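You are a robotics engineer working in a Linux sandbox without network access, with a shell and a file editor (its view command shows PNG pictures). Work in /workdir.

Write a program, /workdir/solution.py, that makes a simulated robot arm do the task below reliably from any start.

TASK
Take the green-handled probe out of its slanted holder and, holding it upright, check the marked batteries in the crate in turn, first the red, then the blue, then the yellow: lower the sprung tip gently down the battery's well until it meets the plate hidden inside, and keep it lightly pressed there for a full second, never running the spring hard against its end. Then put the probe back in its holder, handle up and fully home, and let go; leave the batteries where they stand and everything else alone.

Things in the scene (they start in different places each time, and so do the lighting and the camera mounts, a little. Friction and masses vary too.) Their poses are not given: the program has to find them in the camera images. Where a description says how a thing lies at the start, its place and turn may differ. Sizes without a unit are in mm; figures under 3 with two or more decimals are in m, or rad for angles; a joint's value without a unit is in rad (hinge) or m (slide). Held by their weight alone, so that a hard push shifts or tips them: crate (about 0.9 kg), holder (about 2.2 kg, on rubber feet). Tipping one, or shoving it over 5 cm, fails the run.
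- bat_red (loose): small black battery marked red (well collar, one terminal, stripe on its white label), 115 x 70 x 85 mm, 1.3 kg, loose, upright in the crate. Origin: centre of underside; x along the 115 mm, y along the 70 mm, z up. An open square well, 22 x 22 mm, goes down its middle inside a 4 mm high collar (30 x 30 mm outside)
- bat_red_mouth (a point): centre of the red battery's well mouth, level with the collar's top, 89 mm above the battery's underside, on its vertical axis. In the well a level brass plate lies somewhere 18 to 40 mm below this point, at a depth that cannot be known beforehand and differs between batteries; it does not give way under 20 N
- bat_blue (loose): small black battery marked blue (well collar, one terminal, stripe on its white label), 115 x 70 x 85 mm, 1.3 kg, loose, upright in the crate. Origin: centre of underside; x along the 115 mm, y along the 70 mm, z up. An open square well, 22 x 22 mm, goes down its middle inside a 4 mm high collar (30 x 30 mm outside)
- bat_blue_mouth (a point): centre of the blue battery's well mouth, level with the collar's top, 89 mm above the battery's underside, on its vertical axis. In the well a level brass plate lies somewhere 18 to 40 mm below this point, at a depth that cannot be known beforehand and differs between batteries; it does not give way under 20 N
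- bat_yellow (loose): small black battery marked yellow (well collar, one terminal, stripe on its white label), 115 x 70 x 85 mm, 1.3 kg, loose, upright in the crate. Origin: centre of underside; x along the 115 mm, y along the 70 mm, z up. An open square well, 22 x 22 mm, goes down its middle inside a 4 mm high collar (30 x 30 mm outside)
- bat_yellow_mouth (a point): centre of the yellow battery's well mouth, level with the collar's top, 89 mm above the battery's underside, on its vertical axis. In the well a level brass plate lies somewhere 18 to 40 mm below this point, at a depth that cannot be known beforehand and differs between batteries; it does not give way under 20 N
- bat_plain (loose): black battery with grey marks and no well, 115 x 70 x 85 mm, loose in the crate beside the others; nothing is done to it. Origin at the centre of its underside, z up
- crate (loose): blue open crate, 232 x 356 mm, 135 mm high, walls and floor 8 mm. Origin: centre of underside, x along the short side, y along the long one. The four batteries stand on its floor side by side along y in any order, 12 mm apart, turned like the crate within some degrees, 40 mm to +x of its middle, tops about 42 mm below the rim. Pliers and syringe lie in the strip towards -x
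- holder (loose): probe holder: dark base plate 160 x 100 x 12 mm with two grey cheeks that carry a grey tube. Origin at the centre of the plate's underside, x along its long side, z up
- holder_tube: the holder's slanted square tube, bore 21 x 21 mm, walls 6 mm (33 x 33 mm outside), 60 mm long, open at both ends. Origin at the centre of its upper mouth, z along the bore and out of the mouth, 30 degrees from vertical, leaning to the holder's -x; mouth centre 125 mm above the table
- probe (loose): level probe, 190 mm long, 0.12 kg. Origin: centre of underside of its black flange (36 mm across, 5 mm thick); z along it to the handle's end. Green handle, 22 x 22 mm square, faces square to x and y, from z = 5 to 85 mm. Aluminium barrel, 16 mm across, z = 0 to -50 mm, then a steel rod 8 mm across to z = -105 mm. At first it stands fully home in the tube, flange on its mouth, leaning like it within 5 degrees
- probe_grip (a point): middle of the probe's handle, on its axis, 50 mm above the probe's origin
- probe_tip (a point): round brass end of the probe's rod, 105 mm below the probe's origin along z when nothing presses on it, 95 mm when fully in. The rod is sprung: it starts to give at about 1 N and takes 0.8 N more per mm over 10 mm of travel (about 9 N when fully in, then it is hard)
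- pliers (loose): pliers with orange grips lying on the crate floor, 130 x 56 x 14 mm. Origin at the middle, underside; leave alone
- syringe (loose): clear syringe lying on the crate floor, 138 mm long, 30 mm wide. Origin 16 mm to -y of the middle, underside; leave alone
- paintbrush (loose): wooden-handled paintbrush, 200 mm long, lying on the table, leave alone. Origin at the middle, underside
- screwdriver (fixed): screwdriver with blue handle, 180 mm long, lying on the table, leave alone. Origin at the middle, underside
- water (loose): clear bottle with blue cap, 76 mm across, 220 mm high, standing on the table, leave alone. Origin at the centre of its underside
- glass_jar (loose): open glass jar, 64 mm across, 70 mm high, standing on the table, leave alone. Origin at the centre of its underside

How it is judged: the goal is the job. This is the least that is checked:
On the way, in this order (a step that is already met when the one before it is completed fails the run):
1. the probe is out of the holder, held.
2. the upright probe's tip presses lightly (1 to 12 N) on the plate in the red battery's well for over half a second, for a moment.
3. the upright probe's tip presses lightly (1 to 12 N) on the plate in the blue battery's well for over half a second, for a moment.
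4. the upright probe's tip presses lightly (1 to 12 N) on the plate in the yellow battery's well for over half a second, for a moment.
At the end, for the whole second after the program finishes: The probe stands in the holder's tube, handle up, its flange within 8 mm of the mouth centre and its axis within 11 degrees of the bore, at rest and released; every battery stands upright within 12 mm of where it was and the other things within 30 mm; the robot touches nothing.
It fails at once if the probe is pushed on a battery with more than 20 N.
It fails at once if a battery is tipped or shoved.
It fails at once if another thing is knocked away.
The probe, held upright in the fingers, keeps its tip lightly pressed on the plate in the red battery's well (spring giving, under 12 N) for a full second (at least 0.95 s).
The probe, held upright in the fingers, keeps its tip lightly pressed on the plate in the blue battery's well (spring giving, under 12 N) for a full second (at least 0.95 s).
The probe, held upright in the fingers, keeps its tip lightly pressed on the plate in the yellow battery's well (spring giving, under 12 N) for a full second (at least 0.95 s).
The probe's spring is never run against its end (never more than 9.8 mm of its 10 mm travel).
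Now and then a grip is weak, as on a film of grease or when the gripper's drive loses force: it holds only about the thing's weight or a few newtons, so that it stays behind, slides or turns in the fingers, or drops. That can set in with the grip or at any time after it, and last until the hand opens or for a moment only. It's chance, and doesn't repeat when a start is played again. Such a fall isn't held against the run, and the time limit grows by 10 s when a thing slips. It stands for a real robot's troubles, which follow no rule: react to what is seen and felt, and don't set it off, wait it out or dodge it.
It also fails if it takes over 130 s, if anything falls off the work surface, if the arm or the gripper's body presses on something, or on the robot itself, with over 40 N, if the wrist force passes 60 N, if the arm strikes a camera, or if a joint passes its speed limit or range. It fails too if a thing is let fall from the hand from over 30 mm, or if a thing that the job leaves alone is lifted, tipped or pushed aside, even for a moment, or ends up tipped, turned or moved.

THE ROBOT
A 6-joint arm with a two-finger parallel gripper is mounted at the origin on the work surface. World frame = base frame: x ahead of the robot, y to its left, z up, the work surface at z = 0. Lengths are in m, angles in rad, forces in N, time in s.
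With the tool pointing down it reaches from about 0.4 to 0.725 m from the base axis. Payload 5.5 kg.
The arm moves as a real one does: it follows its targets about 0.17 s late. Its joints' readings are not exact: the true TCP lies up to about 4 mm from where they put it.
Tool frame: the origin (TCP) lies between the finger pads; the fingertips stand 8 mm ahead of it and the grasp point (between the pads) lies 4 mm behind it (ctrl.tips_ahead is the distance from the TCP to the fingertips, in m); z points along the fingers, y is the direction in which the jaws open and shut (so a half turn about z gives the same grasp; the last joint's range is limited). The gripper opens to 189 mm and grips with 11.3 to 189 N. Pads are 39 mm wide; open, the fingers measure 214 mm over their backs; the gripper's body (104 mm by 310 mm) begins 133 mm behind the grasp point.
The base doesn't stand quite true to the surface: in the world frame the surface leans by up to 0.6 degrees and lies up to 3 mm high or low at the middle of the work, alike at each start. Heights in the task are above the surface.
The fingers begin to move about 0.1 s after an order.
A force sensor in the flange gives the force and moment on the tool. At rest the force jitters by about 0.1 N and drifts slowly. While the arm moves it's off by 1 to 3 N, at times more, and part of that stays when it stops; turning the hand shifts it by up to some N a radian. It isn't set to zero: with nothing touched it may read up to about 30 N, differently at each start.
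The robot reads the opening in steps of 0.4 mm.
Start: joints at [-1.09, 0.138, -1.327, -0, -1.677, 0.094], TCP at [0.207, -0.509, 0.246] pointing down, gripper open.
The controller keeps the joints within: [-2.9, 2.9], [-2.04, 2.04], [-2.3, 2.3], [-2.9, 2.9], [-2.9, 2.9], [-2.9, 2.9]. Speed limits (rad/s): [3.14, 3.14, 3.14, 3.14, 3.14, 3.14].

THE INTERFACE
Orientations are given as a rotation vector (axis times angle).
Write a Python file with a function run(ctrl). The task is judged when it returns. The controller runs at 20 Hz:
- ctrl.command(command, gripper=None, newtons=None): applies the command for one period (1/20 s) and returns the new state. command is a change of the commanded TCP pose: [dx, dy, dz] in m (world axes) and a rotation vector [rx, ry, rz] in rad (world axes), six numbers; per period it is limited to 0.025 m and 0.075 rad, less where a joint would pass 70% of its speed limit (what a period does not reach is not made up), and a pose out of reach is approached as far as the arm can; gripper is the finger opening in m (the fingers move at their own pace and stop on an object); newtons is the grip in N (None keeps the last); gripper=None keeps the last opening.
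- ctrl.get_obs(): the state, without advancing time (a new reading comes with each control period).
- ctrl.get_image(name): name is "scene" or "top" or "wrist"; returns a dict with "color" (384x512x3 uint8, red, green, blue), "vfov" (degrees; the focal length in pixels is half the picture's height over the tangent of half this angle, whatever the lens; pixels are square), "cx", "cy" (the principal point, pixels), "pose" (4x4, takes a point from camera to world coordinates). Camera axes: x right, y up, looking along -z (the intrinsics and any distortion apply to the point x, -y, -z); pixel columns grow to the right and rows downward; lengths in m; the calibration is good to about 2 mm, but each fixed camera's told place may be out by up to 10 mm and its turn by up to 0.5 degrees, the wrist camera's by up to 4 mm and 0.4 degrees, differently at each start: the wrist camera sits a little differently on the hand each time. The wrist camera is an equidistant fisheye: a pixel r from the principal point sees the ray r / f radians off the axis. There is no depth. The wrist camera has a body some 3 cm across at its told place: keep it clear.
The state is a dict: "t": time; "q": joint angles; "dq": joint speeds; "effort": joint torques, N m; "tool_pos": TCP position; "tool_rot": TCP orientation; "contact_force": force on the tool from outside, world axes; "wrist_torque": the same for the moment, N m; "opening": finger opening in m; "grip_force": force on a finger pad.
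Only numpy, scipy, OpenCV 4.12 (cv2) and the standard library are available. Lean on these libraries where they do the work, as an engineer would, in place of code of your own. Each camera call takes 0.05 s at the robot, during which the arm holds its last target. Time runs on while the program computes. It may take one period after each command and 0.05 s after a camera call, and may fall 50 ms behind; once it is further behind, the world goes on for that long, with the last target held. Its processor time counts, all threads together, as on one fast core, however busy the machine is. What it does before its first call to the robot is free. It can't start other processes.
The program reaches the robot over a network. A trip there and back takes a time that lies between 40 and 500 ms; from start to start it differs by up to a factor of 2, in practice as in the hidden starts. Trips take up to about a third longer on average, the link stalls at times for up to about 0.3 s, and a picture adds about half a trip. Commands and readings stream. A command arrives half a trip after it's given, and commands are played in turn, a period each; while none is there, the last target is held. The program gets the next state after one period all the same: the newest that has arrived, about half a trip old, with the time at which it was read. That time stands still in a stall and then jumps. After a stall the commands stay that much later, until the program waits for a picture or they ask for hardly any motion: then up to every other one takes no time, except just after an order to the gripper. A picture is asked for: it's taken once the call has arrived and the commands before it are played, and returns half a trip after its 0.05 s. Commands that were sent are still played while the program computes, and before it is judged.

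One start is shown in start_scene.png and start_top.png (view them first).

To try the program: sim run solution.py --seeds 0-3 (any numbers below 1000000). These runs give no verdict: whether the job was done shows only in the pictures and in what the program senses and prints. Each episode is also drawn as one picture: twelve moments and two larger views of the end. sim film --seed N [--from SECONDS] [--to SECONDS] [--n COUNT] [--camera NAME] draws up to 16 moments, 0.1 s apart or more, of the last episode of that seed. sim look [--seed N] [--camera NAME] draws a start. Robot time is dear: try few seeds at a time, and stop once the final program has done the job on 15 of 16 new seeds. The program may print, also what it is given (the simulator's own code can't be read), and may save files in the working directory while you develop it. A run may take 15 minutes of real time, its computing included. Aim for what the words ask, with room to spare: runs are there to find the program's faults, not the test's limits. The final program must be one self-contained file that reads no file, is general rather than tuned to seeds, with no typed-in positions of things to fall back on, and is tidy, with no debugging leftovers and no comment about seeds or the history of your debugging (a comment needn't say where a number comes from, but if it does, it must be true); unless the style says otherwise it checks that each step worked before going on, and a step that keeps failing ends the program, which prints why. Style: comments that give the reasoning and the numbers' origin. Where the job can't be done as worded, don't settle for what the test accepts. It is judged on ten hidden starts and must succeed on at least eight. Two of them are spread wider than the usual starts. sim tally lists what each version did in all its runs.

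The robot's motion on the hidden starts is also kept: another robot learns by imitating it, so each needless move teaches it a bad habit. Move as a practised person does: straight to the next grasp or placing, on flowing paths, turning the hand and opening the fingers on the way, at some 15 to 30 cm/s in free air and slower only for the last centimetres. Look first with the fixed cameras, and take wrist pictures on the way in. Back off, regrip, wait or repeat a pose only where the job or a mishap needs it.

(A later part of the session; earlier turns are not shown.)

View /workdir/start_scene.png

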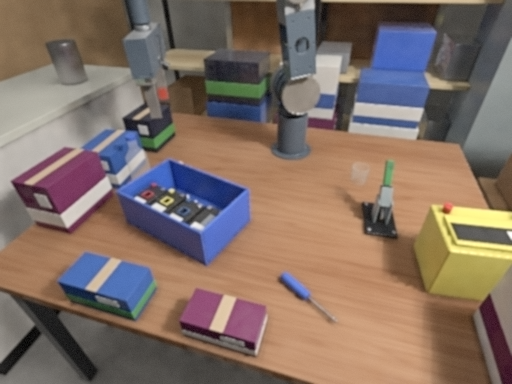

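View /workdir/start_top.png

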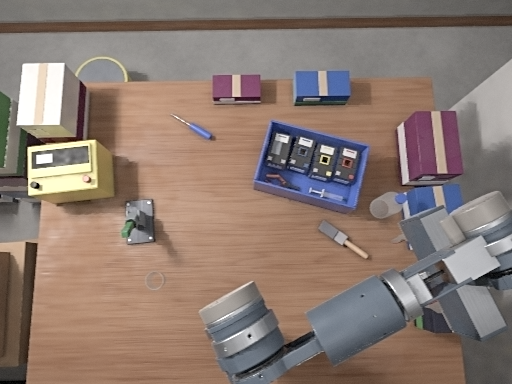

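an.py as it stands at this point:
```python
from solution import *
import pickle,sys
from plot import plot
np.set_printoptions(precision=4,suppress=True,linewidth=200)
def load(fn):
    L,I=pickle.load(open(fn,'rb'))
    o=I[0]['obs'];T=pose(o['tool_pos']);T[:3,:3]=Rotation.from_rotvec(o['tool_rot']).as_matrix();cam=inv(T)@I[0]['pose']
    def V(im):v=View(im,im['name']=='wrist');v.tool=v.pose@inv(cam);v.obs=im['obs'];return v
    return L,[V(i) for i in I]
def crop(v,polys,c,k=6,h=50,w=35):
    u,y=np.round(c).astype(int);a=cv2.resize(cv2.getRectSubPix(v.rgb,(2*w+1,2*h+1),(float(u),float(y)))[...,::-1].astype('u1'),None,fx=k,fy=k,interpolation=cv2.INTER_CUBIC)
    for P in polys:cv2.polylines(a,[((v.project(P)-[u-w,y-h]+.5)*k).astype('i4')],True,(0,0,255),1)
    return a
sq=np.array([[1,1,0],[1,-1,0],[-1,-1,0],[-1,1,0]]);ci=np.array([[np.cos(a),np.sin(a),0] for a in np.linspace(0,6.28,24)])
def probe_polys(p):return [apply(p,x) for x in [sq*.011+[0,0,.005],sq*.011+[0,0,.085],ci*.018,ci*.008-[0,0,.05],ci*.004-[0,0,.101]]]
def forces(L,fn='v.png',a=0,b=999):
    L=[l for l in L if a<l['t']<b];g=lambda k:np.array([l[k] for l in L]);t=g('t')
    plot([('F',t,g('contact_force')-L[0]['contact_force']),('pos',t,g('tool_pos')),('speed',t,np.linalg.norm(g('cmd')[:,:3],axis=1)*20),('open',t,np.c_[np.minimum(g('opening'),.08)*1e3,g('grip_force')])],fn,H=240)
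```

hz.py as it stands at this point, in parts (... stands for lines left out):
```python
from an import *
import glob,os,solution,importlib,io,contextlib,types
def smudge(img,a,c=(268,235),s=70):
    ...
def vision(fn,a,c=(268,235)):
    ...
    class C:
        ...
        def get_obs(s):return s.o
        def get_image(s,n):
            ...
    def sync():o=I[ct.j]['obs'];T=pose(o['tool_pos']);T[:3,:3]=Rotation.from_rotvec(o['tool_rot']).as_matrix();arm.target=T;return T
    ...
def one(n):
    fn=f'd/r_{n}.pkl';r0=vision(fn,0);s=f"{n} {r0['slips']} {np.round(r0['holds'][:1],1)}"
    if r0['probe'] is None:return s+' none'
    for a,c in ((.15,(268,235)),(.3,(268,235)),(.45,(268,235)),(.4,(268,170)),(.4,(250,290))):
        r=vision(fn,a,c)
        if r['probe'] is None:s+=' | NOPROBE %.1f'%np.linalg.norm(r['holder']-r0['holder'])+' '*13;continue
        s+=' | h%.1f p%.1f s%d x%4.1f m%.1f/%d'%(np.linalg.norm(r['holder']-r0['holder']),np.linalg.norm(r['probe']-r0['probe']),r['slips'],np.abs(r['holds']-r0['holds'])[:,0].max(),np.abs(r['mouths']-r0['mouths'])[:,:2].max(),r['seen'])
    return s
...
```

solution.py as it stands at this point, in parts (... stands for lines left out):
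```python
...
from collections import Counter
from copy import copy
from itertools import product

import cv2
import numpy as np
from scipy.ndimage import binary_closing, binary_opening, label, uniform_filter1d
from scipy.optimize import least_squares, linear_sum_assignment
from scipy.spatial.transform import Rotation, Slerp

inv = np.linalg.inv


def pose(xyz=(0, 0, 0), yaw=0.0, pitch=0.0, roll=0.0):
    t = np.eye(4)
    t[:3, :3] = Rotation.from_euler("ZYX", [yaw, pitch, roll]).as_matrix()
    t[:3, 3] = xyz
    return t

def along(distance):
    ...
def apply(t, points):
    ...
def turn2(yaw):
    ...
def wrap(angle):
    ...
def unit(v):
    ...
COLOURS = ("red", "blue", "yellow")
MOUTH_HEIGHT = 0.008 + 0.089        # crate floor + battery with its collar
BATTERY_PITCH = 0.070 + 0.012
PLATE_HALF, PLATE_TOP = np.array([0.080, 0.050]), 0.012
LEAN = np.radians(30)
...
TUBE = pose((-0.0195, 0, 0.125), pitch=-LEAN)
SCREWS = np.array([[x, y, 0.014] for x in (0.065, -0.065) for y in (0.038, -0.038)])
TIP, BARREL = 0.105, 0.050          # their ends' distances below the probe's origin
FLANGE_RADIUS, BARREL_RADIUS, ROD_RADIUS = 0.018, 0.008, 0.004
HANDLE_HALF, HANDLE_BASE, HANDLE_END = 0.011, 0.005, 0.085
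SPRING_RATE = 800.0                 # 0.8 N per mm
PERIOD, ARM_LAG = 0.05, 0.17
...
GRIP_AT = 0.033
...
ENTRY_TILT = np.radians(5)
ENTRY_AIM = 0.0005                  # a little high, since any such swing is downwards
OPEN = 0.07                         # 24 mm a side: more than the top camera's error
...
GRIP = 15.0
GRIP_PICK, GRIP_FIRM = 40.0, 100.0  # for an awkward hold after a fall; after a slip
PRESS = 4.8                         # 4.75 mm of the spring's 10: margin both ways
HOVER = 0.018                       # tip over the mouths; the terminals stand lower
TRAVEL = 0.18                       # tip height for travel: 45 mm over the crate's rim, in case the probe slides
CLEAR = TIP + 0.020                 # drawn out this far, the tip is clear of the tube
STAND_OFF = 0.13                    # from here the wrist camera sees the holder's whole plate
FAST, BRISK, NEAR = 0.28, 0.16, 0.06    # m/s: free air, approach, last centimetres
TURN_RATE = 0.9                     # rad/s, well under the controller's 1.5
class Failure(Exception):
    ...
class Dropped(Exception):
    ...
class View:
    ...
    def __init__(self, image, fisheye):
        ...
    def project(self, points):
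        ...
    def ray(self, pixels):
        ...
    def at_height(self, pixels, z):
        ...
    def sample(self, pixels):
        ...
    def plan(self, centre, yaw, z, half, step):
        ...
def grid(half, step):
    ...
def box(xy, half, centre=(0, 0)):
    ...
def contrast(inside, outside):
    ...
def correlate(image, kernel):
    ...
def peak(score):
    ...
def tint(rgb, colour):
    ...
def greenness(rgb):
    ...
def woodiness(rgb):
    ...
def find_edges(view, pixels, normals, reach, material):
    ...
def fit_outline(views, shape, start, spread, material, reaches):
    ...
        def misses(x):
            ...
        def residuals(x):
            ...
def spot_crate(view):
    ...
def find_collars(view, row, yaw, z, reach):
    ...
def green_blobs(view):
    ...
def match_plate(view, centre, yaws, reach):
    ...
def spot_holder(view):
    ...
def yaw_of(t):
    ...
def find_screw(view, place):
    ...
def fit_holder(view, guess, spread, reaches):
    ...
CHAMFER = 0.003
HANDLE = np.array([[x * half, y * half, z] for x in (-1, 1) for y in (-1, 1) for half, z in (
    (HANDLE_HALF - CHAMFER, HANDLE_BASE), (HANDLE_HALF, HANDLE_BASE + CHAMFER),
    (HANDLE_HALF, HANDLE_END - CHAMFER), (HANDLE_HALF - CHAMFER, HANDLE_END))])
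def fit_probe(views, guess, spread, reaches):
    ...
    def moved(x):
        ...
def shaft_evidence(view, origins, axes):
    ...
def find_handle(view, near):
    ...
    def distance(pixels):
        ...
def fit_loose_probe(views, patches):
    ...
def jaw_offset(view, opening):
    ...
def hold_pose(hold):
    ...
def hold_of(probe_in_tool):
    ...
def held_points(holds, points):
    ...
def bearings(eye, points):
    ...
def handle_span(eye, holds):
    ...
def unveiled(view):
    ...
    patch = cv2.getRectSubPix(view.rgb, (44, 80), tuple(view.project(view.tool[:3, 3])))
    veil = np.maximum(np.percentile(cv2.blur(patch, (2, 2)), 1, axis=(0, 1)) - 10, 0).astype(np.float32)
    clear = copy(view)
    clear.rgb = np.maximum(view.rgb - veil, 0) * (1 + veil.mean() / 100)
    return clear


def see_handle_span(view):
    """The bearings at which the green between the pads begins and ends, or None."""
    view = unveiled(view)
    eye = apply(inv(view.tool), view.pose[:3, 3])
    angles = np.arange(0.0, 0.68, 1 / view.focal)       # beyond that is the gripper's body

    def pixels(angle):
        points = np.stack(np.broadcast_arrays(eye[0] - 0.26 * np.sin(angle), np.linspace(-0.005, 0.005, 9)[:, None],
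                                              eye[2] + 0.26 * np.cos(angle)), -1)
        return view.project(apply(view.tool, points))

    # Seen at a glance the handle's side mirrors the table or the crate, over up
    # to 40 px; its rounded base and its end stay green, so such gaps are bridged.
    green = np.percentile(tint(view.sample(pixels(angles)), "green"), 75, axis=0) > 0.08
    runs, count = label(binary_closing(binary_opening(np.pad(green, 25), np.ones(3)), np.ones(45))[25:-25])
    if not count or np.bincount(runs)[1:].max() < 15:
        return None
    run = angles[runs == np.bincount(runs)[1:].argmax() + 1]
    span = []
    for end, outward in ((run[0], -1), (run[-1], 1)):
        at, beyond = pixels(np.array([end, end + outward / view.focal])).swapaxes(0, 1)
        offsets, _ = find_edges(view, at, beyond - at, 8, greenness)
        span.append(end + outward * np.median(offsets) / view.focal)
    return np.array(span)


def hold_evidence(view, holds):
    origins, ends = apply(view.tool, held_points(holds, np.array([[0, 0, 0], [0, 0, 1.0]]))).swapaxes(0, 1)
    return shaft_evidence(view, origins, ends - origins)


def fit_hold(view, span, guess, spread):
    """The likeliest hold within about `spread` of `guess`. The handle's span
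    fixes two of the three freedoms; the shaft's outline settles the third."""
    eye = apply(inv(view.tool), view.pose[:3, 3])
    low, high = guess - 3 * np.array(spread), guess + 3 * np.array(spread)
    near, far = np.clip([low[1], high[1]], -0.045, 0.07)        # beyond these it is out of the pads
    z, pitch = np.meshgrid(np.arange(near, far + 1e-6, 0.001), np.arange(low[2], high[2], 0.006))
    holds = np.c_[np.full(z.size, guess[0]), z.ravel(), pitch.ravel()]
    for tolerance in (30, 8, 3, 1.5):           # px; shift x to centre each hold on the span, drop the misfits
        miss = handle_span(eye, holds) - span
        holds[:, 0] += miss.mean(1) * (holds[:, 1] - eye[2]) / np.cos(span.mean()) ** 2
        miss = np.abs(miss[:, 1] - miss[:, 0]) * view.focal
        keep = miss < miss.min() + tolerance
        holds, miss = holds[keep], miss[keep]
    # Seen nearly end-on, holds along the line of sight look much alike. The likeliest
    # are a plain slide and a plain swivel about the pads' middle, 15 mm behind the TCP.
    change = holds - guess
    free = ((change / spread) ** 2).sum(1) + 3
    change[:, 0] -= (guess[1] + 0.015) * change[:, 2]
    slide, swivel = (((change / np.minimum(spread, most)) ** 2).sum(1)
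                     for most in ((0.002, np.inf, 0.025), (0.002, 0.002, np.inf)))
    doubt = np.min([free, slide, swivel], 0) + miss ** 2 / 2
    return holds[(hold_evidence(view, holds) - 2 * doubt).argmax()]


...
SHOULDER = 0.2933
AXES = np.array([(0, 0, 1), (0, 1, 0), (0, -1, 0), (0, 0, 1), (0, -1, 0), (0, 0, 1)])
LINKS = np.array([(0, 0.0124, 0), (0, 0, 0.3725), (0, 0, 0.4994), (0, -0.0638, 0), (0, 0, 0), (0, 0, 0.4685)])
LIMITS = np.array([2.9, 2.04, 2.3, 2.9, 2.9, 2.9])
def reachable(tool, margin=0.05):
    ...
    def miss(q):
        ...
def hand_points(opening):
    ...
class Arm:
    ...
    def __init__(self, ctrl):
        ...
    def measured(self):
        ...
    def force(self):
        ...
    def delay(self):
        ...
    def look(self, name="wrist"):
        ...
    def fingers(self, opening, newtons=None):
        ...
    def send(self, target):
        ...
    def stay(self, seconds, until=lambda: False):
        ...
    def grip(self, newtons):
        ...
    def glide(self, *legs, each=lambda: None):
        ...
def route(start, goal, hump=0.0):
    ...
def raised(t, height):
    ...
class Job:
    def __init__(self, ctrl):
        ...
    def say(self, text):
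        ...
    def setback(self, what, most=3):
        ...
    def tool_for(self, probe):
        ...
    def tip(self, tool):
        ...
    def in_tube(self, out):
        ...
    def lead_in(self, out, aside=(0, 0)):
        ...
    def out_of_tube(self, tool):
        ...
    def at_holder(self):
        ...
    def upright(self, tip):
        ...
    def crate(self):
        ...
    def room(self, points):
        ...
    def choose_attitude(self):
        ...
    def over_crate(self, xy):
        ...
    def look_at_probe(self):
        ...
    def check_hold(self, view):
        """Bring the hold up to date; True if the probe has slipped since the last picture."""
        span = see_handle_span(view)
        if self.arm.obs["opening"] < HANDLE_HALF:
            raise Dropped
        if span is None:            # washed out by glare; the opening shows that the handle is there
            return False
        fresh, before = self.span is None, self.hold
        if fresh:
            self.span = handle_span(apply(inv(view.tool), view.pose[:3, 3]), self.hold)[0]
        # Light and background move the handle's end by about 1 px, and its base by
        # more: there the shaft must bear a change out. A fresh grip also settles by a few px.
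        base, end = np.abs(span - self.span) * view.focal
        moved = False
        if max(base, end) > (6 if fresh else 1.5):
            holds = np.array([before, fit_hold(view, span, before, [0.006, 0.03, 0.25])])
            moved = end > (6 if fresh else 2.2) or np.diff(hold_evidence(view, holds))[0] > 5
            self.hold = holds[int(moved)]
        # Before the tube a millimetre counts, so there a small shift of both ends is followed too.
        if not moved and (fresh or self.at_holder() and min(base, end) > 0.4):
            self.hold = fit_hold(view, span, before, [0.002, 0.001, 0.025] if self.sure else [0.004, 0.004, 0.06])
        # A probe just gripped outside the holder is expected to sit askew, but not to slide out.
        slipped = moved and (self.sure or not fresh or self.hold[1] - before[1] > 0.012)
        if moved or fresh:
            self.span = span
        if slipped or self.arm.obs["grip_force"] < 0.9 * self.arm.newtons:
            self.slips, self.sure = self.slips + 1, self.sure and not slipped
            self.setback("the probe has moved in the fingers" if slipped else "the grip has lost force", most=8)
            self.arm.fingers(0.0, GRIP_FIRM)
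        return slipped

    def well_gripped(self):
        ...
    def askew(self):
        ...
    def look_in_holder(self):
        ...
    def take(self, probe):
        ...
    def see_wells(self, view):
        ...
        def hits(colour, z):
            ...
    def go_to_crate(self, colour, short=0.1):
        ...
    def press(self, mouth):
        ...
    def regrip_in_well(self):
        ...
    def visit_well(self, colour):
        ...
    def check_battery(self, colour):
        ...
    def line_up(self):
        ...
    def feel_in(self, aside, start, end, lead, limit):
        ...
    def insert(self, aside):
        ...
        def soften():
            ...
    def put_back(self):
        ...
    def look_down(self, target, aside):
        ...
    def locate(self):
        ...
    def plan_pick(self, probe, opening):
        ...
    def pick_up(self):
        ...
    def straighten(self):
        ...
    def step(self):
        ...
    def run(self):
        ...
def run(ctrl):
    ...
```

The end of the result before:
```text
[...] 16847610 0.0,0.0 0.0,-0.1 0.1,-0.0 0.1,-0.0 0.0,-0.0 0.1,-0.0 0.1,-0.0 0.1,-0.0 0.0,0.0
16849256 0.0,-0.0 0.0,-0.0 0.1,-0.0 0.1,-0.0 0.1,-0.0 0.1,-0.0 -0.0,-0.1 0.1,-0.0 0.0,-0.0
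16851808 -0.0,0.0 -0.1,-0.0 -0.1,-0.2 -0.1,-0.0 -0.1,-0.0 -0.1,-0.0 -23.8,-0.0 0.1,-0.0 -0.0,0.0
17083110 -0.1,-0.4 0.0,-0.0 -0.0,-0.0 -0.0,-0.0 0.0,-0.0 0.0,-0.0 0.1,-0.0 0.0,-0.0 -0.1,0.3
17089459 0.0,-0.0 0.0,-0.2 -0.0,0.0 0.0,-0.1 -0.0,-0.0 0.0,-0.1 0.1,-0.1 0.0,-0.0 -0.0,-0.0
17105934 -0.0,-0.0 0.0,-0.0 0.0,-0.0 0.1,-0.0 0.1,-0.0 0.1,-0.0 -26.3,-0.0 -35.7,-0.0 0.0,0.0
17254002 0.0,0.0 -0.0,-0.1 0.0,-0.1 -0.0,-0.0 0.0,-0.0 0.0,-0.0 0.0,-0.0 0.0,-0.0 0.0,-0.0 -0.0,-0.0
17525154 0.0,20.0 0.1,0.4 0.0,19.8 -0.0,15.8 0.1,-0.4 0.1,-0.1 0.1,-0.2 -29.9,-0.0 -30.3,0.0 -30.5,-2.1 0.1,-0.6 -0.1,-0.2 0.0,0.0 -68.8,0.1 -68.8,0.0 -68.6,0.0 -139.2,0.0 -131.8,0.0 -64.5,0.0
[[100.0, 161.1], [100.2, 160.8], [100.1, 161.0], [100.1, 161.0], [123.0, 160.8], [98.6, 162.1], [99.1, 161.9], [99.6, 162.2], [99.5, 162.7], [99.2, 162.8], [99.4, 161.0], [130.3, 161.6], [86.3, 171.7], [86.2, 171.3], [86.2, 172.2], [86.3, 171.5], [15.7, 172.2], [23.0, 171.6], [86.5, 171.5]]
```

```bash
cd /workdir && cat > sp2.py <<'E'
from an import *
import sol_v43 as old,glob,os
r=[]
for fn in sorted(glob.glob('d/r_*.pkl'),key=os.path.getmtime):
    L,W=load(fn);P=[v for v in W if v.fisheye and .018<v.obs['opening']<.03]
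    for i,v in enumerate(P):
        a,b=old.see_handle_span(v),see_handle_span(v)
        if np.abs(a-b).max()*v.focal>5:
            u=unveiled(v);s=np.s_[100:320,252:284];g=lambda x:np.dstack([np.clip(tint(x,'green')*500+60,0,255)]*3)
            r.append(np.hstack([v.rgb[s][...,::-1],g(v.rgb[s]),g(u.rgb[s])]))
r=(r+[r[0]*0]*18)[:18]
cv2.imwrite('v.png',cv2.resize(np.vstack([np.hstack(r[:9]),np.hstack(r[9:])]).astype('u1'),None,fx=2,fy=2.5,interpolation=cv2.INTER_CUBIC))
E
python3 sp2.py
```

View /workdir/v.png

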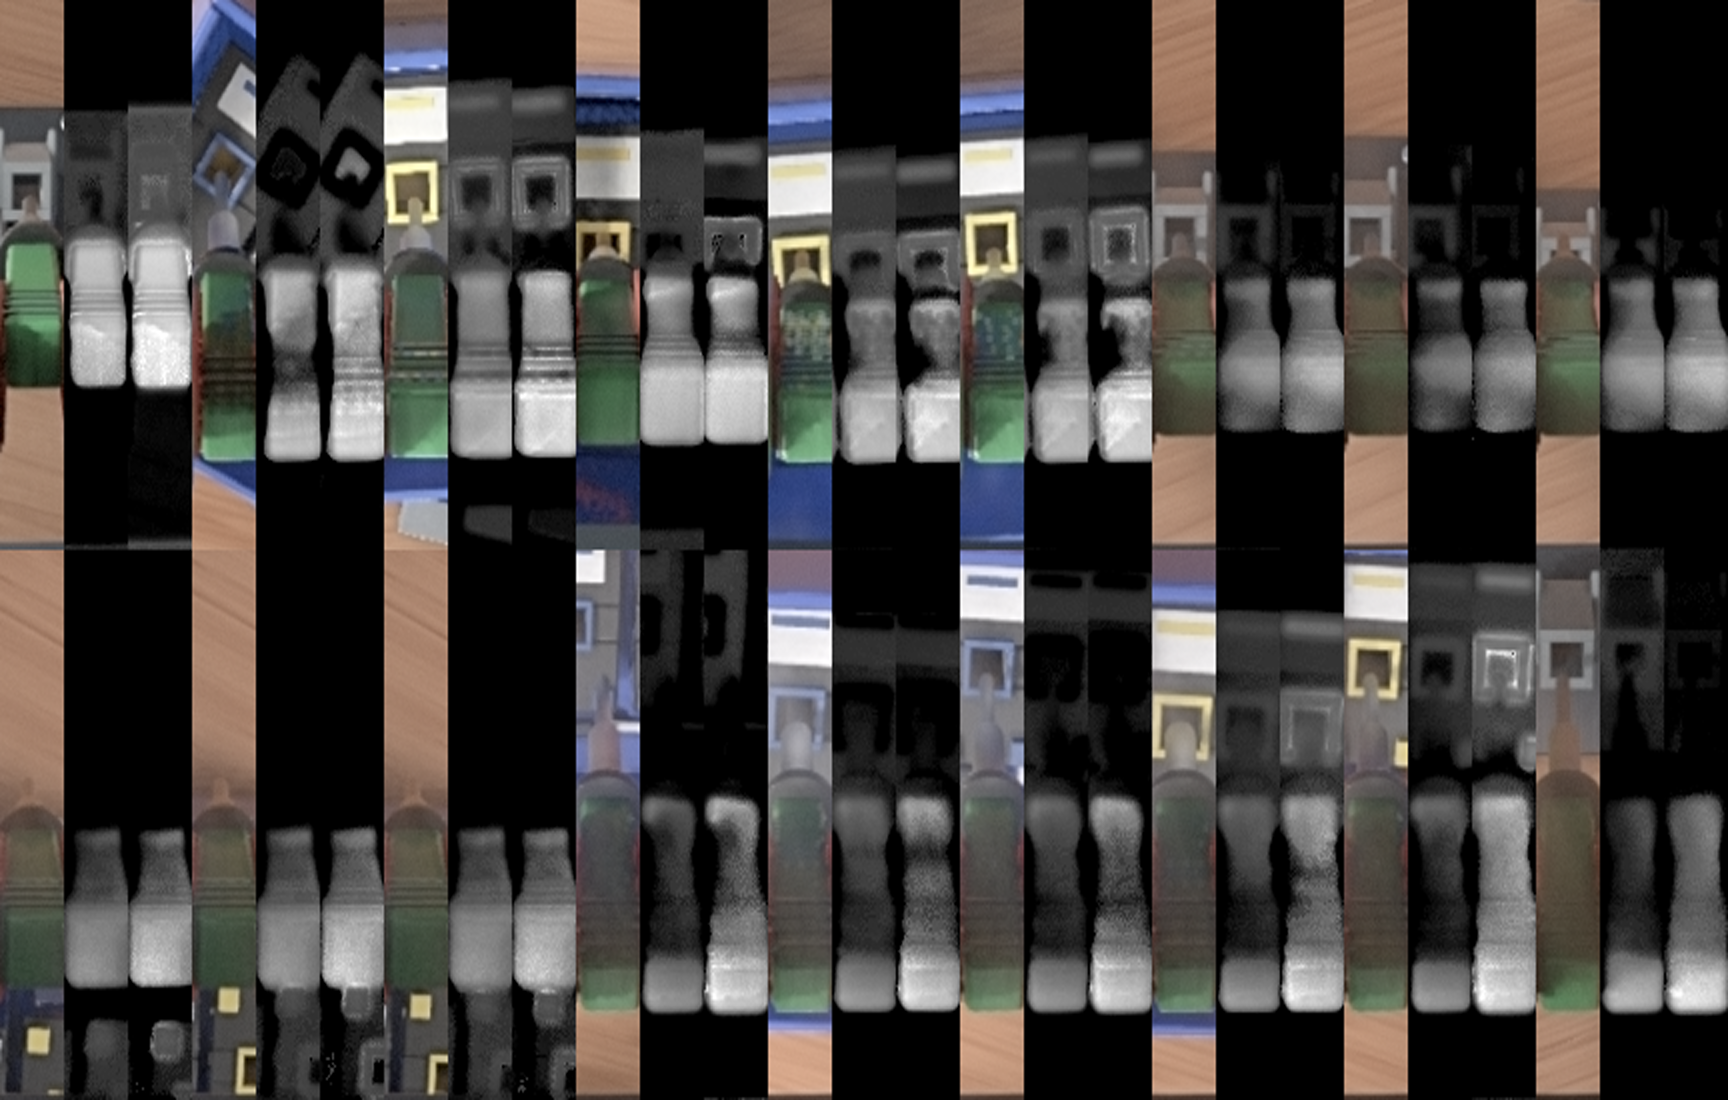

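```bash
cd /workdir && python3 - <<'E'
s=open('solution.py').read()
a=s[s.index("    green = np.percentile(tint(view.sample(pixels(angles))"):s.index("    span = []\n")]
b='''    # Yellow and brass can pass for faint green, so at both ends green must lead red and blue.
    rgb = view.sample(pixels(angles))
    lead = (rgb[..., 1] - rgb[..., ::2].max(-1)) / (rgb.max(-1) + 20)
    faint, pure = (binary_opening(np.percentile(shade, 75, axis=0) > least, np.ones(3))
                   for shade, least in ((tint(rgb, "green"), 0.08), (lead, THR)))
    runs, _ = label(binary_closing(np.pad(faint | pure, 25), np.ones(45))[25:-25])
    if pure.sum() < 10:
        return None
    run = angles[pure & (runs == np.bincount(runs[pure]).argmax())]
'''
open('solution.py','w').write(s.replace(a,b))
E
cat > sp3.py <<'E'
from hz import *
import sol_v43 as old
def one(fn):
    L,I=pickle.load(open(fn,'rb'));L,W=load(fn);R=[]
    for k,(v,im) in enumerate(zip(W,I)):
        if not(v.fisheye and .018<v.obs['opening']<.03):continue
        solution.THR=.06;ref=old.see_handle_span(v) if '17525154' not in fn else see_handle_span(v);row=[]
        for a,c in ((0,(0,0)),(.15,(268,235)),(.3,(268,235)),(.3,(268,170)),(.3,(250,290))):
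            v.rgb=smudge(im['color'],a,c).astype('f4') if a else v.rgb;r=[]
            for t in (None,.03,.05,.07,.1):
                solution.THR=t;s=(see_handle_span if t else old.see_handle_span)(v);r.append([99,99] if s is None else (s-ref)*v.focal)
            row.append(r)
        R.append((fn[4:12],k,row,ref*v.focal))
    return R
from multiprocessing import Pool
cv2.setNumThreads(1)
R=sum(Pool(4).map(one,sorted(glob.glob('d/r_*.pkl'))),[]);E=np.array([r[2] for r in R]);print(len(E))
for thr in (2.2,5):print('base>',thr,'\n',(abs(E[...,0])>thr).sum(0),'\nend\n',(abs(E[...,1])>thr).sum(0))
for r in R:
    if r[0]=='17525154' or abs(np.array(r[2])[0,1:]).max()>2.2:print(r[0],r[1],r[3].round(1),np.array(r[2])[0].round(1).tolist())
E
OMP_NUM_THREADS=1 python3 sp3.py
```

```text
247
base> 2.2 
 [[ 4  7  3  5 18]
 [10  9  5  8 17]
 [42 11 14 20 32]
 [28 19 23 35 63]
 [15  8  7  5  7]] 
end
 [[ 3  0  0  0  2]
 [ 6  2  1  0  0]
 [30  2  2  1  2]
 [ 5  0  0  0  1]
 [30  6  4  3  6]]
base> 5 
 [[ 4  7  3  5 18]
 [ 8  6  2  5 15]
 [39  8 11 16 30]
 [25 16 21 31 59]
 [13  6  5  2  4]] 
end
 [[ 3  0  0  0  2]
 [ 6  2  1  0  0]
 [25  2  2  1  2]
 [ 5  0  0  0  1]
 [27  6  4  3  6]]
15035357 6 [ 84.2 140.4] [[0.0, 0.0], [0.0, -0.1], [0.0, -0.1], [0.0, -0.1], [25.1, -0.1]]
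15035357 8 [ 84.9 142.2] [[0.0, 0.0], [-24.0, 0.0], [-0.0, 0.0], [-0.0, 0.0], [-0.0, 0.0]]
15115923 10 [ 99.2 163.9] [[0.0, 0.0], [0.0, -0.0], [0.0, -0.0], [0.0, -0.0], [24.1, -0.0]]
15336519 5 [101.1 158.2] [[0.0, 0.0], [0.5, -0.0], [0.5, -0.0], [0.5, -0.0], [21.4, -0.0]]
15605727 10 [ 97.  171.6] [[0.0, 0.0], [-48.4, 0.0], [-48.4, 0.0], [-48.4, 0.0], [-0.0, 0.0]]
15704037 6 [ 99.1 164.8] [[0.0, 0.0], [0.1, -0.0], [0.1, -0.0], [0.1, -0.0], [33.0, -0.0]]
16847610 6 [ 99.2 163.9] [[0.0, 0.0], [0.1, -0.0], [0.1, -0.0], [0.1, -0.0], [31.5, -0.0]]
16847610 7 [ 99.2 164. ] [[0.0, 0.0], [0.0, -0.0], [0.0, -0.0], [0.0, -0.0], [32.1, -0.0]]
16849256 6 [101.3 167.4] [[0.0, 0.0], [0.1, -0.0], [0.1, -0.0], [0.1, -0.0], [33.7, -0.0]]
16849256 7 [101.  167.5] [[0.0, 0.0], [0.1, -0.0], [0.1, -0.0], [34.2, -0.0], [34.2, -0.0]]
16849256 8 [101.3 167.6] [[0.0, 0.0], [0.1, -0.0], [33.7, -0.0], [33.7, -0.0], [33.7, -0.0]]
16849256 9 [101.1 167.5] [[0.0, 0.0], [-0.0, -0.1], [-0.0, -0.1], [-0.0, -0.1], [34.1, -0.1]]
16849256 10 [101.3 167.5] [[0.0, 0.0], [0.1, -0.0], [33.8, -0.0], [33.8, -0.0], [33.8, -0.0]]
17083110 9 [ 99.  164.4] [[0.0, 0.0], [0.1, -0.0], [0.1, -0.0], [0.1, -0.0], [31.6, -0.0]]
17105934 8 [108.2 172.2] [[0.0, 0.0], [0.1, -0.0], [0.1, -0.0], [0.1, -0.0], [32.9, -0.0]]
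17105934 9 [108.2 172.2] [[0.0, 0.0], [0.1, -0.0], [0.1, -0.0], [0.1, -0.0], [31.4, -0.0]]
17105934 10 [108.1 172.2] [[0.0, 0.0], [-0.0, -0.0], [-0.0, -0.0], [-0.0, -0.0], [29.2, -0.0]]
17525154 3 [100.  161.1] [[-0.0, -20.0], [0.0, 0.0], [0.0, 0.0], [0.0, -0.0], [-0.0, -0.0]]
17525154 4 [100.2 160.8] [[-0.1, -0.4], [-0.0, 0.0], [0.0, 0.0], [0.0, -0.0], [0.0, -16.1]]
17525154 5 [100.1 161. ] [[-0.0, -19.8], [0.0, -0.0], [0.0, 0.0], [0.0, 0.0], [22.5, 0.0]]
17525154 6 [100.1 161. ] [[0.0, -15.8], [0.0, 0.0], [0.0, 0.0], [-0.0, 0.0], [-0.0, -1.5]]
17525154 7 [123.  160.8] [[-0.1, 0.4], [0.0, 0.0], [0.0, 0.0], [0.0, 0.0], [-0.0, 0.0]]
17525154 8 [ 98.6 162.1] [[-0.1, 0.1], [0.0, 0.0], [0.0, 0.0], [0.0, 0.0], [-0.0, 0.0]]
17525154 9 [ 99.1 161.9] [[-0.1, 0.2], [0.0, -0.0], [0.0, 0.0], [0.0, 0.0], [-0.0, 0.0]]
17525154 10 [129.8 162.2] [[-0.2, 0.0], [0.0, 0.0], [0.0, 0.0], [0.0, 0.0], [-0.0, 0.0]]
17525154 11 [129.8 162.7] [[-0.0, -0.0], [-30.3, 0.0], [-0.0, 0.0], [0.0, -0.0], [0.0, -0.0]]
17525154 12 [129.7 162.8] [[-0.0, 2.1], [0.0, 0.0], [0.0, 0.0], [0.0, 0.0], [-0.0, 0.0]]
17525154 13 [ 99.4 161. ] [[-0.1, 0.6], [0.0, 0.0], [0.0, 0.0], [-0.0, 0.0], [-0.0, -21.8]]
17525154 14 [130.3 161.6] [[0.1, 0.2], [-30.6, 0.0], [-0.0, 0.0], [0.0, 0.0], [0.0, 0.0]]
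17525154 18 [ 86.3 171.7] [[-0.0, -0.0], [0.0, 0.0], [0.0, 0.0], [0.0, 0.0], [-0.0, 0.0]]
17525154 19 [145.4 171.3] [[9.5, -0.1], [-16.2, -0.0], [0.0, -0.0], [0.1, 0.0], [6.3, 0.0]]
17525154 20 [155.  172.2] [[-0.0, -0.0], [-1.1, 0.0], [-0.3, 0.0], [0.0, 0.0], [0.0, 0.0]]
17525154 21 [154.5 171.5] [[0.3, -0.0], [-68.3, -0.0], [-0.7, 0.0], [0.3, 0.0], [0.3, 0.0]]
17525154 22 [ 85.9 172.2] [[69.0, -0.0], [-29.2, -0.0], [0.0, -0.0], [66.1, 0.0], [68.7, 0.0]]
17525154 23 [ 23.  171.6] [[131.8, -0.0], [0.0, 0.0], [0.0, 0.0], [0.0, -0.0], [0.0, -0.0]]
17525154 24 [ 86.5 171.5] [[64.5, -0.0], [0.0, 0.0], [0.0, 0.0], [0.0, 0.0], [-0.0, -0.0]]
```

```bash
cd /workdir && python3 - <<'E'
s=open('solution.py').read()
def rep(a,b,n=1):
    global s
    assert s.count(a)==n,(a,s.count(a))
    s=s.replace(a,b)
def between(a,b,new):
    global s
    i=s.index(a);k=s.index(b,i);s=s[:i]+new+s[k:]
rep('''def see_handle_span(view):
    """The bearings at which the green between the pads begins and ends, or None."""
    view = unveiled(view)
''','''def see_handle(view):
    """The bearings at which the handle may begin, and the one at which it ends; or None."""
''')
between("    # Seen at a glance the handle's side","def hold_evidence",'''    def edge(angle, outward):
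        at, beyond = pixels(np.array([angle, angle + outward / view.focal])).swapaxes(0, 1)
        return angle + outward * np.median(find_edges(view, at, beyond - at, 8, greenness)[0]) / view.focal

    # Yellow and brass can pass for faint green; in pure green, green leads red and blue.
    rgb = view.sample(pixels(angles))
    lead = (rgb[..., 1] - rgb[..., ::2].max(-1)) / (rgb.max(-1) + 20)
    faint, pure = (binary_opening(np.percentile(shade, 75, axis=0) > least, np.ones(3))
                   for shade, least in ((tint(rgb, "green"), 0.08), (lead, 0.06)))
    if pure.sum() < 10:
        return None
    # Seen at a glance the handle's side mirrors the table or the crate, which breaks
    # up the green. So gaps are bridged, and the start of any piece may be its base.
    runs, _ = label(binary_closing(np.pad(faint | pure, 35), np.ones(65))[35:-35])
    handle = runs == np.bincount(runs[pure]).argmax()
    starts = handle & ((faint > np.roll(faint, 1)) | (pure > np.roll(pure, 1)))
    starts[handle.argmax()] = True
    return np.array([edge(angle, -1) for angle in angles[starts][:8]]), edge(angles[handle & pure][-1], 1)


''')
rep('''def fit_hold(view, span, guess, spread):''','''def fit_hold(view, bases, end, guess, spread):''')
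between("    for tolerance in (30, 8, 3, 1.5):","        keep = miss <",'''    for tolerance in (30, 8, 3, 1.5):           # px; shift x to put the handle's end where it is seen, drop the misfits
        span = handle_span(eye, holds)
        holds[:, 0] += (span[:, 1] - end) * (holds[:, 1] - 0.045 - eye[2]) / np.cos(end) ** 2
        miss = np.abs(span[:, :1] + (end - span[:, 1:]) - bases).min(1) * view.focal
''')
between("        span = see_handle_span(view)\n","        # A probe just gripped outside",'''        view = unveiled(view)
        seen = see_handle(view)
        if self.arm.obs["opening"] < HANDLE_HALF:
            raise Dropped
        if seen is None:            # washed out by glare; the opening shows that the handle is there
            return False
        (bases, end), eye = seen, apply(inv(view.tool), view.pose[:3, 3])

        def span_near(span):
            """The span seen, with the base nearest to this one's if any is within 6 px."""
            misses = np.abs(bases - span[0]) * view.focal
            return np.array([bases[misses.argmin()] if misses.min() < 6 else span[0], end])

        fresh, before = self.span is None, self.hold
        if fresh:
            self.span = handle_span(eye, self.hold)[0]
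        # Light and background move the handle's end by about 1 px, and its base by more:
        # there the shaft must bear a change out, and it can overrule the end too.
        # A fresh grip also settles by a few px.
        at_base, at_end = np.abs(bases - self.span[0]).min() * view.focal, abs(end - self.span[1]) * view.focal
        moved = False
        if max(at_base, at_end) > (6 if fresh else 1.5):
            holds = np.array([before, fit_hold(view, bases, end, before, [0.006, 0.03, 0.25])])
            gain = np.diff(hold_evidence(view, holds))[0]
            GAINS.append((at_base, at_end, gain, hold_evidence(view, holds)[0]))
            moved = gain > (-10 if at_end > (6 if fresh else 2.2) else 5)
            self.hold = holds[int(moved)]
        # Before the tube a millimetre counts, so there a small shift of both ends is followed too.
        if not moved and max(at_base, at_end) < 6 and (fresh or self.at_holder() and min(at_base, at_end) > 0.4):
            self.hold = fit_hold(view, bases, end, before, [0.002, 0.001, 0.025] if self.sure else [0.004, 0.004, 0.06])
''')
rep('''        if moved or fresh:
            self.span = span
''','''        if moved or fresh:
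            self.span = span_near(handle_span(eye, self.hold)[0])
''')
rep("inv = np.linalg.inv\n","inv = np.linalg.inv\nGAINS = []\n")
open('solution.py','w').write(s)
E
cat > seq.py <<'E'
from hz import *
import sol_v43 as old,time
def chain(mod,fn,a=0,c=(0,0)):
    L,I=pickle.load(open(fn,'rb'));L,W=load(fn);e=jaw_offset(W[2],W[2].obs['opening']);out=[];j=None
    for k,(v,im) in enumerate(zip(W,I)):
        if not(v.fisheye and .018<v.obs['opening']<.03):
            if j:break
            continue
        v.pose[:3,3]-=e*v.tool[:3,1]
        if j is None:
            j=mod.Job.__new__(mod.Job);h=old.fit_hold(v,old.see_handle_span(v),np.zeros(3),[.003,.002,.06]) if '17525154' not in fn else np.zeros(3)
            j.hold=np.array([0,0,np.clip(round(h[2]/.052)*.052,0,.3)]);j.span=None;j.sure=True;j.slips=0;j.setback=lambda *a,**k:None;j.at_holder=lambda:False
            j.arm=types.SimpleNamespace(obs=dict(opening=.022,grip_force=9),newtons=0,fingers=lambda *a:0)
        if a:v.rgb=smudge(im['color'],a,c).astype('f4')
        solution.GAINS.clear();t=time.process_time();s=j.check_hold(v);out.append((k,s,j.hold*[1e3,1e3,57.3],np.round(solution.GAINS,1).tolist(),apply(hold_pose(j.hold),(0,0,-TIP))[[0,2]]*1e3,time.process_time()-t))
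    return out
def one(fn):
    A,B=chain(old,fn),chain(solution,fn);s=fn
    for a,b in zip(A,B):
        if a[1] or b[1] or b[3] or a is A[0]:s+=f'\n   {a[0]} old {int(a[1])} {a[2].round(1)} new {int(b[1])} {b[2].round(1)} {b[3]} {b[5]:.2f}s'
    s+='\n   haze:'
    for h in ((.15,(268,235)),(.3,(268,235)),(.3,(268,170)),(.3,(250,290))):
        C=chain(solution,fn,*h);s+=' | %+d %.1f'%(sum(int(c[1]) for c in C)-sum(int(b[1]) for b in B),max(abs(c[4]-b[4])[0] for c,b in zip(C,B)))
    return s
from multiprocessing import Pool
cv2.setNumThreads(1)
print(*Pool(4).map(one,sorted(glob.glob('d/r_*.pkl'))),sep='\n')
E
OMP_NUM_THREADS=1 python3 seq.py
```

```text
d/r_14181541.pkl
   3 old 0 [-1.5  0.  -0.5] new 0 [-2.   0.  -0.5] [] 0.01s
   haze: | +0 0.1 | +0 0.9 | +0 0.1 | +0 0.0
d/r_14189348.pkl
   3 old 0 [-0.9  0.   0.5] new 0 [-1.2  0.   0.5] [] 0.01s
   haze: | +0 0.0 | +0 0.1 | +0 0.0 | +0 0.0
d/r_14644618.pkl
   3 old 0 [0.3 0.  0.2] new 0 [0.8 0.  0.2] [] 0.01s
   7 old 0 [0.3 0.  0.2] new 0 [0.8 0.  0.2] [[1.6, 0.1, 4.1, 24.4]] 0.15s
   haze: | +1 2.1 | +1 2.7 | +0 0.1 | +1 2.2
d/r_14648720.pkl
   3 old 0 [ 0.   0.  -0.2] new 0 [ 0.2  0.  -0.2] [] 0.01s
   haze: | +0 0.1 | +0 0.1 | +0 2.2 | +2 90.4
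d/r_14674857.pkl
   3 old 0 [ 0.5  0.  -0.5] new 0 [ 0.8  0.  -0.5] [] 0.01s
   6 old 1 [ 1.1 12.  -1.2] new 1 [ 0.8 13.  -1.2] [[4.9, 9.6, 3.5, 14.0]] 0.10s
   7 old 1 [ 0.4 23.  -0.9] new 1 [ 0.4 21.  -2.2] [[3.0, 5.6, 4.9, 11.8]] 0.10s
   haze: | +0 0.4 | +0 0.4 | +0 0.3 | +0 0.4
d/r_14750958.pkl
   3 old 0 [ 0.   0.  -0.2] new 0 [ 0.   0.  -0.5] [] 0.01s
   haze: | +0 0.1 | +0 0.1 | +0 0.1 | +0 0.0
d/r_14803604.pkl
   3 old 0 [-0.5  0.   0.2] new 0 [-0.7  0.  -0.9] [] 0.02s
   haze: | +0 0.1 | +0 0.1 | +0 0.1 | +0 0.0
d/r_14937545.pkl
   3 old 0 [ 0.9  0.  -0.5] new 0 [ 1.2  0.  -0.5] [] 0.01s
   5 old 1 [ 0.7 16.  -0.9] new 1 [ 1.  15.  -0.9] [[5.6, 10.3, 3.8, 17.9]] 0.14s
   6 old 1 [ 0.5 21.  -0.9] new 1 [ 0.2 21.  -0.9] [[1.4, 2.8, 0.6, 19.5]] 0.15s
   haze: | +0 0.1 | +0 0.5 | +0 0.5 | +0 0.1
d/r_15035357.pkl
   3 old 0 [-0.4  0.   2.5] new 0 [-0.4  0.   2.5] [] 0.01s
   6 old 1 [ 0.6 42.   2.8] new 1 [ 0.5 42.   2.8] [[10.9, 27.3, 18.4, 10.2]] 0.10s
   8 old 0 [ 0.6 42.   2.8] new 0 [ 0.5 42.   2.8] [[0.7, 2.0, 4.0, 16.2]] 0.08s
   haze: | +0 0.0 | +0 0.1 | +0 0.4 | +0 0.1
d/r_15115923.pkl
   5 old 1 [-3.4 -1.  -4.5] new 1 [-3.4 -1.  -4.8] [[6.4, 0.2, 5.3, 10.3]] 0.09s
   haze: | +0 1.0 | +0 1.0 | +0 0.1 | +0 0.9
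d/r_15336519.pkl
   3 old 0 [-1.1  0.  -0.2] new 0 [-1.1  0.  -0.2] [] 0.01s
   4 old 1 [-2.3  0.  -4.3] new 1 [-2.2  0.  -4.3] [[3.4, 2.8, 21.8, -7.5]] 0.11s
   5 old 1 [-3.   8.  -4.6] new 1 [-3.   8.  -4.6] [[2.1, 5.0, 2.2, 15.5]] 0.13s
   haze: | +0 0.1 | +0 0.1 | +0 0.1 | +0 0.4
d/r_15371230.pkl
   3 old 0 [-0.9  0.   0.2] new 0 [-0.7  0.   0.2] [] 0.01s
   haze: | +0 0.0 | +0 0.1 | +0 1.0 | +0 1.0
d/r_15605727.pkl
   3 old 0 [ 0.1  0.  -0.5] new 0 [ 0.5  0.  -0.2] [] 0.01s
   haze: | +0 0.2 | +0 0.2 | +0 1.2 | +0 0.5
d/r_15699015.pkl
   3 old 0 [-0.4  0.   5.4] new 0 [-0.2  0.   5.4] [] 0.01s
   haze: | +0 0.0 | +0 0.0 | +0 0.0 | +0 0.0
d/r_15700951.pkl
   3 old 0 [-0.4  0.   2.5] new 0 [-0.5  0.   2.5] [] 0.01s
   haze: | +0 0.1 | +0 0.1 | +0 0.1 | +0 0.1
d/r_15704037.pkl
   3 old 0 [ 0.2  0.  -0.2] new 0 [ 0.2  0.  -0.5] [] 0.01s
   haze: | +0 0.1 | +0 0.1 | +0 0.1 | +0 0.1
d/r_15713328.pkl
   3 old 0 [ 0.5  0.  -0.5] new 0 [ 0.9  0.  -0.5] [] 0.01s
   9 old 1 [-3.9  2.  -1.5] new 1 [-4.9  4.  -1.2] [[4.1, 3.9, 19.6, 4.9]] 0.19s
   haze: | +0 0.6 | +0 0.5 | +0 0.5 | +0 0.9
d/r_15757038.pkl
   3 old 0 [ 0.   0.  -0.9] new 0 [-0.1  0.  -0.9] [] 0.01s
   4 old 1 [-1.4  1.  -3.3] new 1 [-0.9  0.  -3.6] [[2.5, 1.9, 12.9, 3.4]] 0.15s
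   7 old 0 [-1.4  1.  -3.3] new 0 [-0.9  0.  -3.6] [[0.6, 1.7, 0.9, 20.7]] 0.15s
   8 old 1 [-1.6  1.  -7.4] new 1 [-1.5  1.  -7.4] [[2.3, 4.0, 10.1, 2.6]] 0.15s
   haze: | +0 1.0 | +0 1.0 | +0 0.1 | +1 1.7
d/r_15769623.pkl
   3 old 0 [-0.3  0.  -0.2] new 0 [ 0.   0.  -0.5] [] 0.01s
   9 old 1 [-6.4  5.  -0.2] new 1 [-6.5  5.  -0.2] [[4.1, 5.1, 21.9, 3.5]] 0.09s
   11 old 1 [-6.3 -1.  -0.5] new 1 [-7.2  0.  -0.5] [[2.0, 4.3, 18.3, 4.8]] 0.08s
   haze: | +0 0.5 | +0 0.6 | +0 1.9 | +0 0.6
d/r_15951469.pkl
   5 old 0 [ 0.6  0.  -0.5] new 0 [ 0.4  1.  -0.5] [] 0.01s
   haze: | +0 0.0 | +0 0.1 | +0 0.0 | +0 0.1
d/r_16042538.pkl
   3 old 0 [-0.4  0.  -0.5] new 0 [-0.2  0.  -0.9] [] 0.01s
   haze: | +0 0.0 | +2 64.8 | +0 0.0 | +0 1.0
d/r_16105046.pkl
   5 old 0 [ 0.   0.  12.5] new 0 [ 0.1 -1.  12.5] [] 0.01s
   7 old 1 [-0.7 -4.  12.9] new 1 [-1.8 -2.  13.6] [[2.4, 3.9, 18.7, 24.9]] 0.10s
   8 old 1 [-0.8  0.  13.9] new 1 [-0.5 -1.  13.9] [[1.6, 2.1, 14.1, 23.5]] 0.10s
   haze: | +0 0.7 | +0 0.7 | +0 0.6 | +0 0.6
d/r_16455437.pkl
   3 old 0 [-0.   0.  -0.5] new 0 [-0.   0.  -0.5] [] 0.01s
   haze: | +0 0.0 | +0 0.1 | +0 0.0 | +0 0.0
d/r_16516913.pkl
   3 old 0 [-0.3  0.   2.8] new 0 [-0.2  0.   2.8] [] 0.01s
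   haze: | +0 0.1 | +0 0.2 | +0 0.1 | +0 0.1
d/r_16847610.pkl
   3 old 0 [ 0.5  0.  -0.9] new 0 [ 0.3  1.  -0.9] [] 0.01s
   haze: | +0 0.1 | +0 0.1 | +0 0.1 | +0 0.0
d/r_16849256.pkl
   3 old 0 [-1.7  0.   0.2] new 0 [-1.4  0.   0.2] [] 0.01s
   haze: | +0 0.0 | +0 0.0 | +0 0.0 | +0 0.0
d/r_16851808.pkl
   3 old 0 [ 0.   0.  -0.2] new 0 [ 0.3  0.  -0.2] [] 0.01s
   haze: | +0 0.0 | +0 0.0 | +0 0.0 | +0 0.0
d/r_17083110.pkl
   3 old 0 [ 0.3  0.  -0.5] new 0 [ 0.5  0.  -0.5] [] 0.01s
   haze: | +0 0.1 | +0 0.1 | +0 0.1 | +0 0.1
d/r_17089459.pkl
   3 old 0 [-0.2  0.   0.2] new 0 [0.  0.  0.2] [] 0.01s
   haze: | +0 0.0 | +0 0.1 | +0 0.0 | +0 0.0
d/r_17105934.pkl
   3 old 0 [-0.9  0.  -0.9] new 0 [-1.   1.  -0.9] [] 0.01s
   4 old 1 [-1.9  0.  -4.6] new 1 [-2.2  1.  -4.3] [[2.2, 2.0, 25.4, -8.3]] 0.14s
   6 old 1 [-9.6  5.  -1.2] new 1 [-9.6  5.  -1.2] [[5.0, 9.8, 18.0, 12.4]] 0.20s
   haze: | +0 1.7 | +0 1.8 | +0 1.7 | +0 1.7
d/r_17254002.pkl
   3 old 0 [-0.7  0.  -0.2] new 0 [-0.4  0.  -0.2] [] 0.01s
   haze: | +0 0.0 | +0 0.0 | +0 0.0 | +0 0.0
d/r_17525154.pkl
   3 old 1 [  3.3   5.  -13.1] new 0 [ 0.1  1.  -2.6] [] 0.01s
   4 old 1 [-4.3 12.  -1. ] new 0 [ 0.1  1.  -2.6] [] 0.01s
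   5 old 1 [ -2.9  22.  -11.3] new 0 [ 0.1  1.  -2.6] [] 0.01s
   6 old 1 [ -1.7  16.  -10. ] new 0 [ 0.1  1.  -2.6] [] 0.01s
   7 old 1 [ -8.1 -24.  -27.2] new 0 [ 0.1  1.  -2.6] [[22.9, 0.3, 3.5, 5.2]] 0.09s
   8 old 0 [ -8.1 -24.  -27.2] new 1 [ 0.2  2.  -0.9] [[1.5, 0.9, 5.6, 3.5]] 0.09s
   10 old 1 [-17.2  -2.  -23. ] new 1 [-0.8  2.  -2.2] [[1.6, 0.1, 8.1, 2.9]] 0.13s
   12 old 1 [-17.9  -2.  -21.7] new 0 [-0.8  2.  -2.2] [] 0.01s
   13 old 1 [-11.9  32.    4.5] new 0 [-0.8  2.  -2.2] [] 0.01s
   14 old 0 [-11.9  32.    4.5] new 0 [-0.8  2.  -2.2] [[30.3, 0.4, -8.4, 15.3]] 0.08s
   haze: | +0 61.6 | +0 60.9 | +2 85.0 | +2 59.2
```

```bash
cd /workdir && python3 - <<'E'
s=open('solution.py').read()
i=s.index("    for tolerance in (30, 8, 3, 1.5):");k=s.index("        keep = miss <",i)
s=s[:i]+'''    for tolerance in (30, 8, 3, 1.5):           # px; shift x to centre each hold on a span, drop the misfits
        span = handle_span(eye, holds)
        nearest = np.abs(np.diff(span) - (end - bases)).argmin(1)
        miss = span - np.c_[bases[nearest], np.full(len(span), end)]
        holds[:, 0] += miss.mean(1) * (holds[:, 1] - eye[2]) / np.cos(span.mean(1)) ** 2
        miss = np.abs(miss[:, 1] - miss[:, 0]) * view.focal
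'''+s[k:]
open('solution.py','w').write(s)
E
sed '/^def one/,$d' seq.py > seq2.py; cat >> seq2.py <<'E'
r=[]
for n,h in (('14648720',(.3,(250,290))),('16042538',(.3,(268,235))),('17525154',(.15,(268,235))),('17525154',(.3,(250,290))),('17525154',(.3,(268,170))),('14644618',(.3,(268,235)))):
    fn=f'd/r_{n}.pkl';print(n,h);L,W=load(fn);L,I=pickle.load(open(fn,'rb'));first=True
    for b in chain(solution,fn,*h):
        if b[3]:print('  ',b[0],int(b[1]),b[2].round(1),b[3])
        if b[1] and first:
            first=False;v=W[b[0]];v.rgb=smudge(I[b[0]]['color'],*h).astype('f4');u=unveiled(v);s=np.s_[150:320,248:288];g=lambda x:np.dstack([np.clip(tint(x,'green')*500+60,0,255)]*3)
            r.append(np.hstack([v.rgb[s][...,::-1],np.clip(u.rgb[s][...,::-1],0,255),g(u.rgb[s])]))
cv2.imwrite('v.png',cv2.resize(np.hstack(r).astype('u1'),None,fx=2.3,fy=3,interpolation=cv2.INTER_CUBIC))
E
python3 seq2.py
```

View /workdir/v.png

```text
14648720 (0.3, (250, 290))
   4 1 [  0.2 -35.   40.7] [[0.0, 53.6, 44.4, 19.1]]
   5 1 [-2.5  7.   0.5] [[0.1, 54.8, 7.9, 15.8]]
16042538 (0.3, (268, 235))
   4 1 [  5.8 -45.   23.9] [[0.0, 52.5, 0.8, 21.0]]
   5 1 [-1.9  3.   0.2] [[0.2, 51.8, 13.3, 17.9]]
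17525154 (0.15, (268, 235))
   7 0 [ 0.4  0.  -2.6] [[22.7, 0.3, 3.6, 4.9]]
   8 1 [ 0.6  1.  -0.9] [[1.5, 1.1, 5.1, 3.2]]
   10 1 [-16.8  -3.  -23.2] [[30.8, 0.1, 5.7, 1.6]]
   12 0 [-16.8  -3.  -23.2] [[0.1, 1.9, 2.1, 5.3]]
   13 1 [-13.2  36.    5. ] [[30.2, 1.0, 9.0, 1.9]]
   14 0 [-13.2  36.    5. ] [[13.5, 0.8, -10.3, 14.2]]
17525154 (0.3, (250, 290))
   8 1 [ 0.6  1.  -0.9] [[1.6, 1.2, 5.5, 4.8]]
   10 0 [ 0.6  1.  -0.9] [[30.7, 0.1, 4.5, 2.7]]
   11 1 [  2.8 -12.    0.2] [[0.9, 8.8, 5.8, 8.9]]
   12 1 [-12.  -14.  -23.2] [[29.7, 7.2, -4.2, 10.1]]
   13 1 [-5.9 18.   1.2] [[30.0, 3.4, 8.0, 3.8]]
   14 1 [-6.1 15.   0.2] [[1.5, 1.4, 6.1, 10.7]]
17525154 (0.3, (268, 170))
   5 0 [ 0.4  0.  -2.6] [[22.0, 0.3, -6.1, 12.3]]
   7 1 [ -7.7 -25.  -27.3] [[22.7, 0.2, 5.7, 2.9]]
   9 0 [ -7.7 -25.  -27.3] [[6.8, 1.2, -3.5, 2.8]]
   10 0 [ -7.7 -25.  -27.3] [[6.5, 0.9, 3.7, 2.8]]
   11 1 [-14.8  -9.  -23.6] [[6.7, 2.4, 2.2, 4.8]]
   13 1 [-15.5  -9.  -31.8] [[10.4, 2.6, -3.3, 6.3]]
   14 1 [-30.1  15.  -27. ] [[13.2, 1.1, 9.8, -0.5]]
14644618 (0.3, (268, 235))
   4 0 [-0.1  1.   0.5] [[1.5, 0.2, 1.6, 12.1]]
   5 0 [-0.1  1.   0.5] [[1.7, 0.2, 0.1, 23.6]]
   7 0 [-0.1  1.   0.5] [[1.7, 0.5, -0.2, 25.5]]
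```

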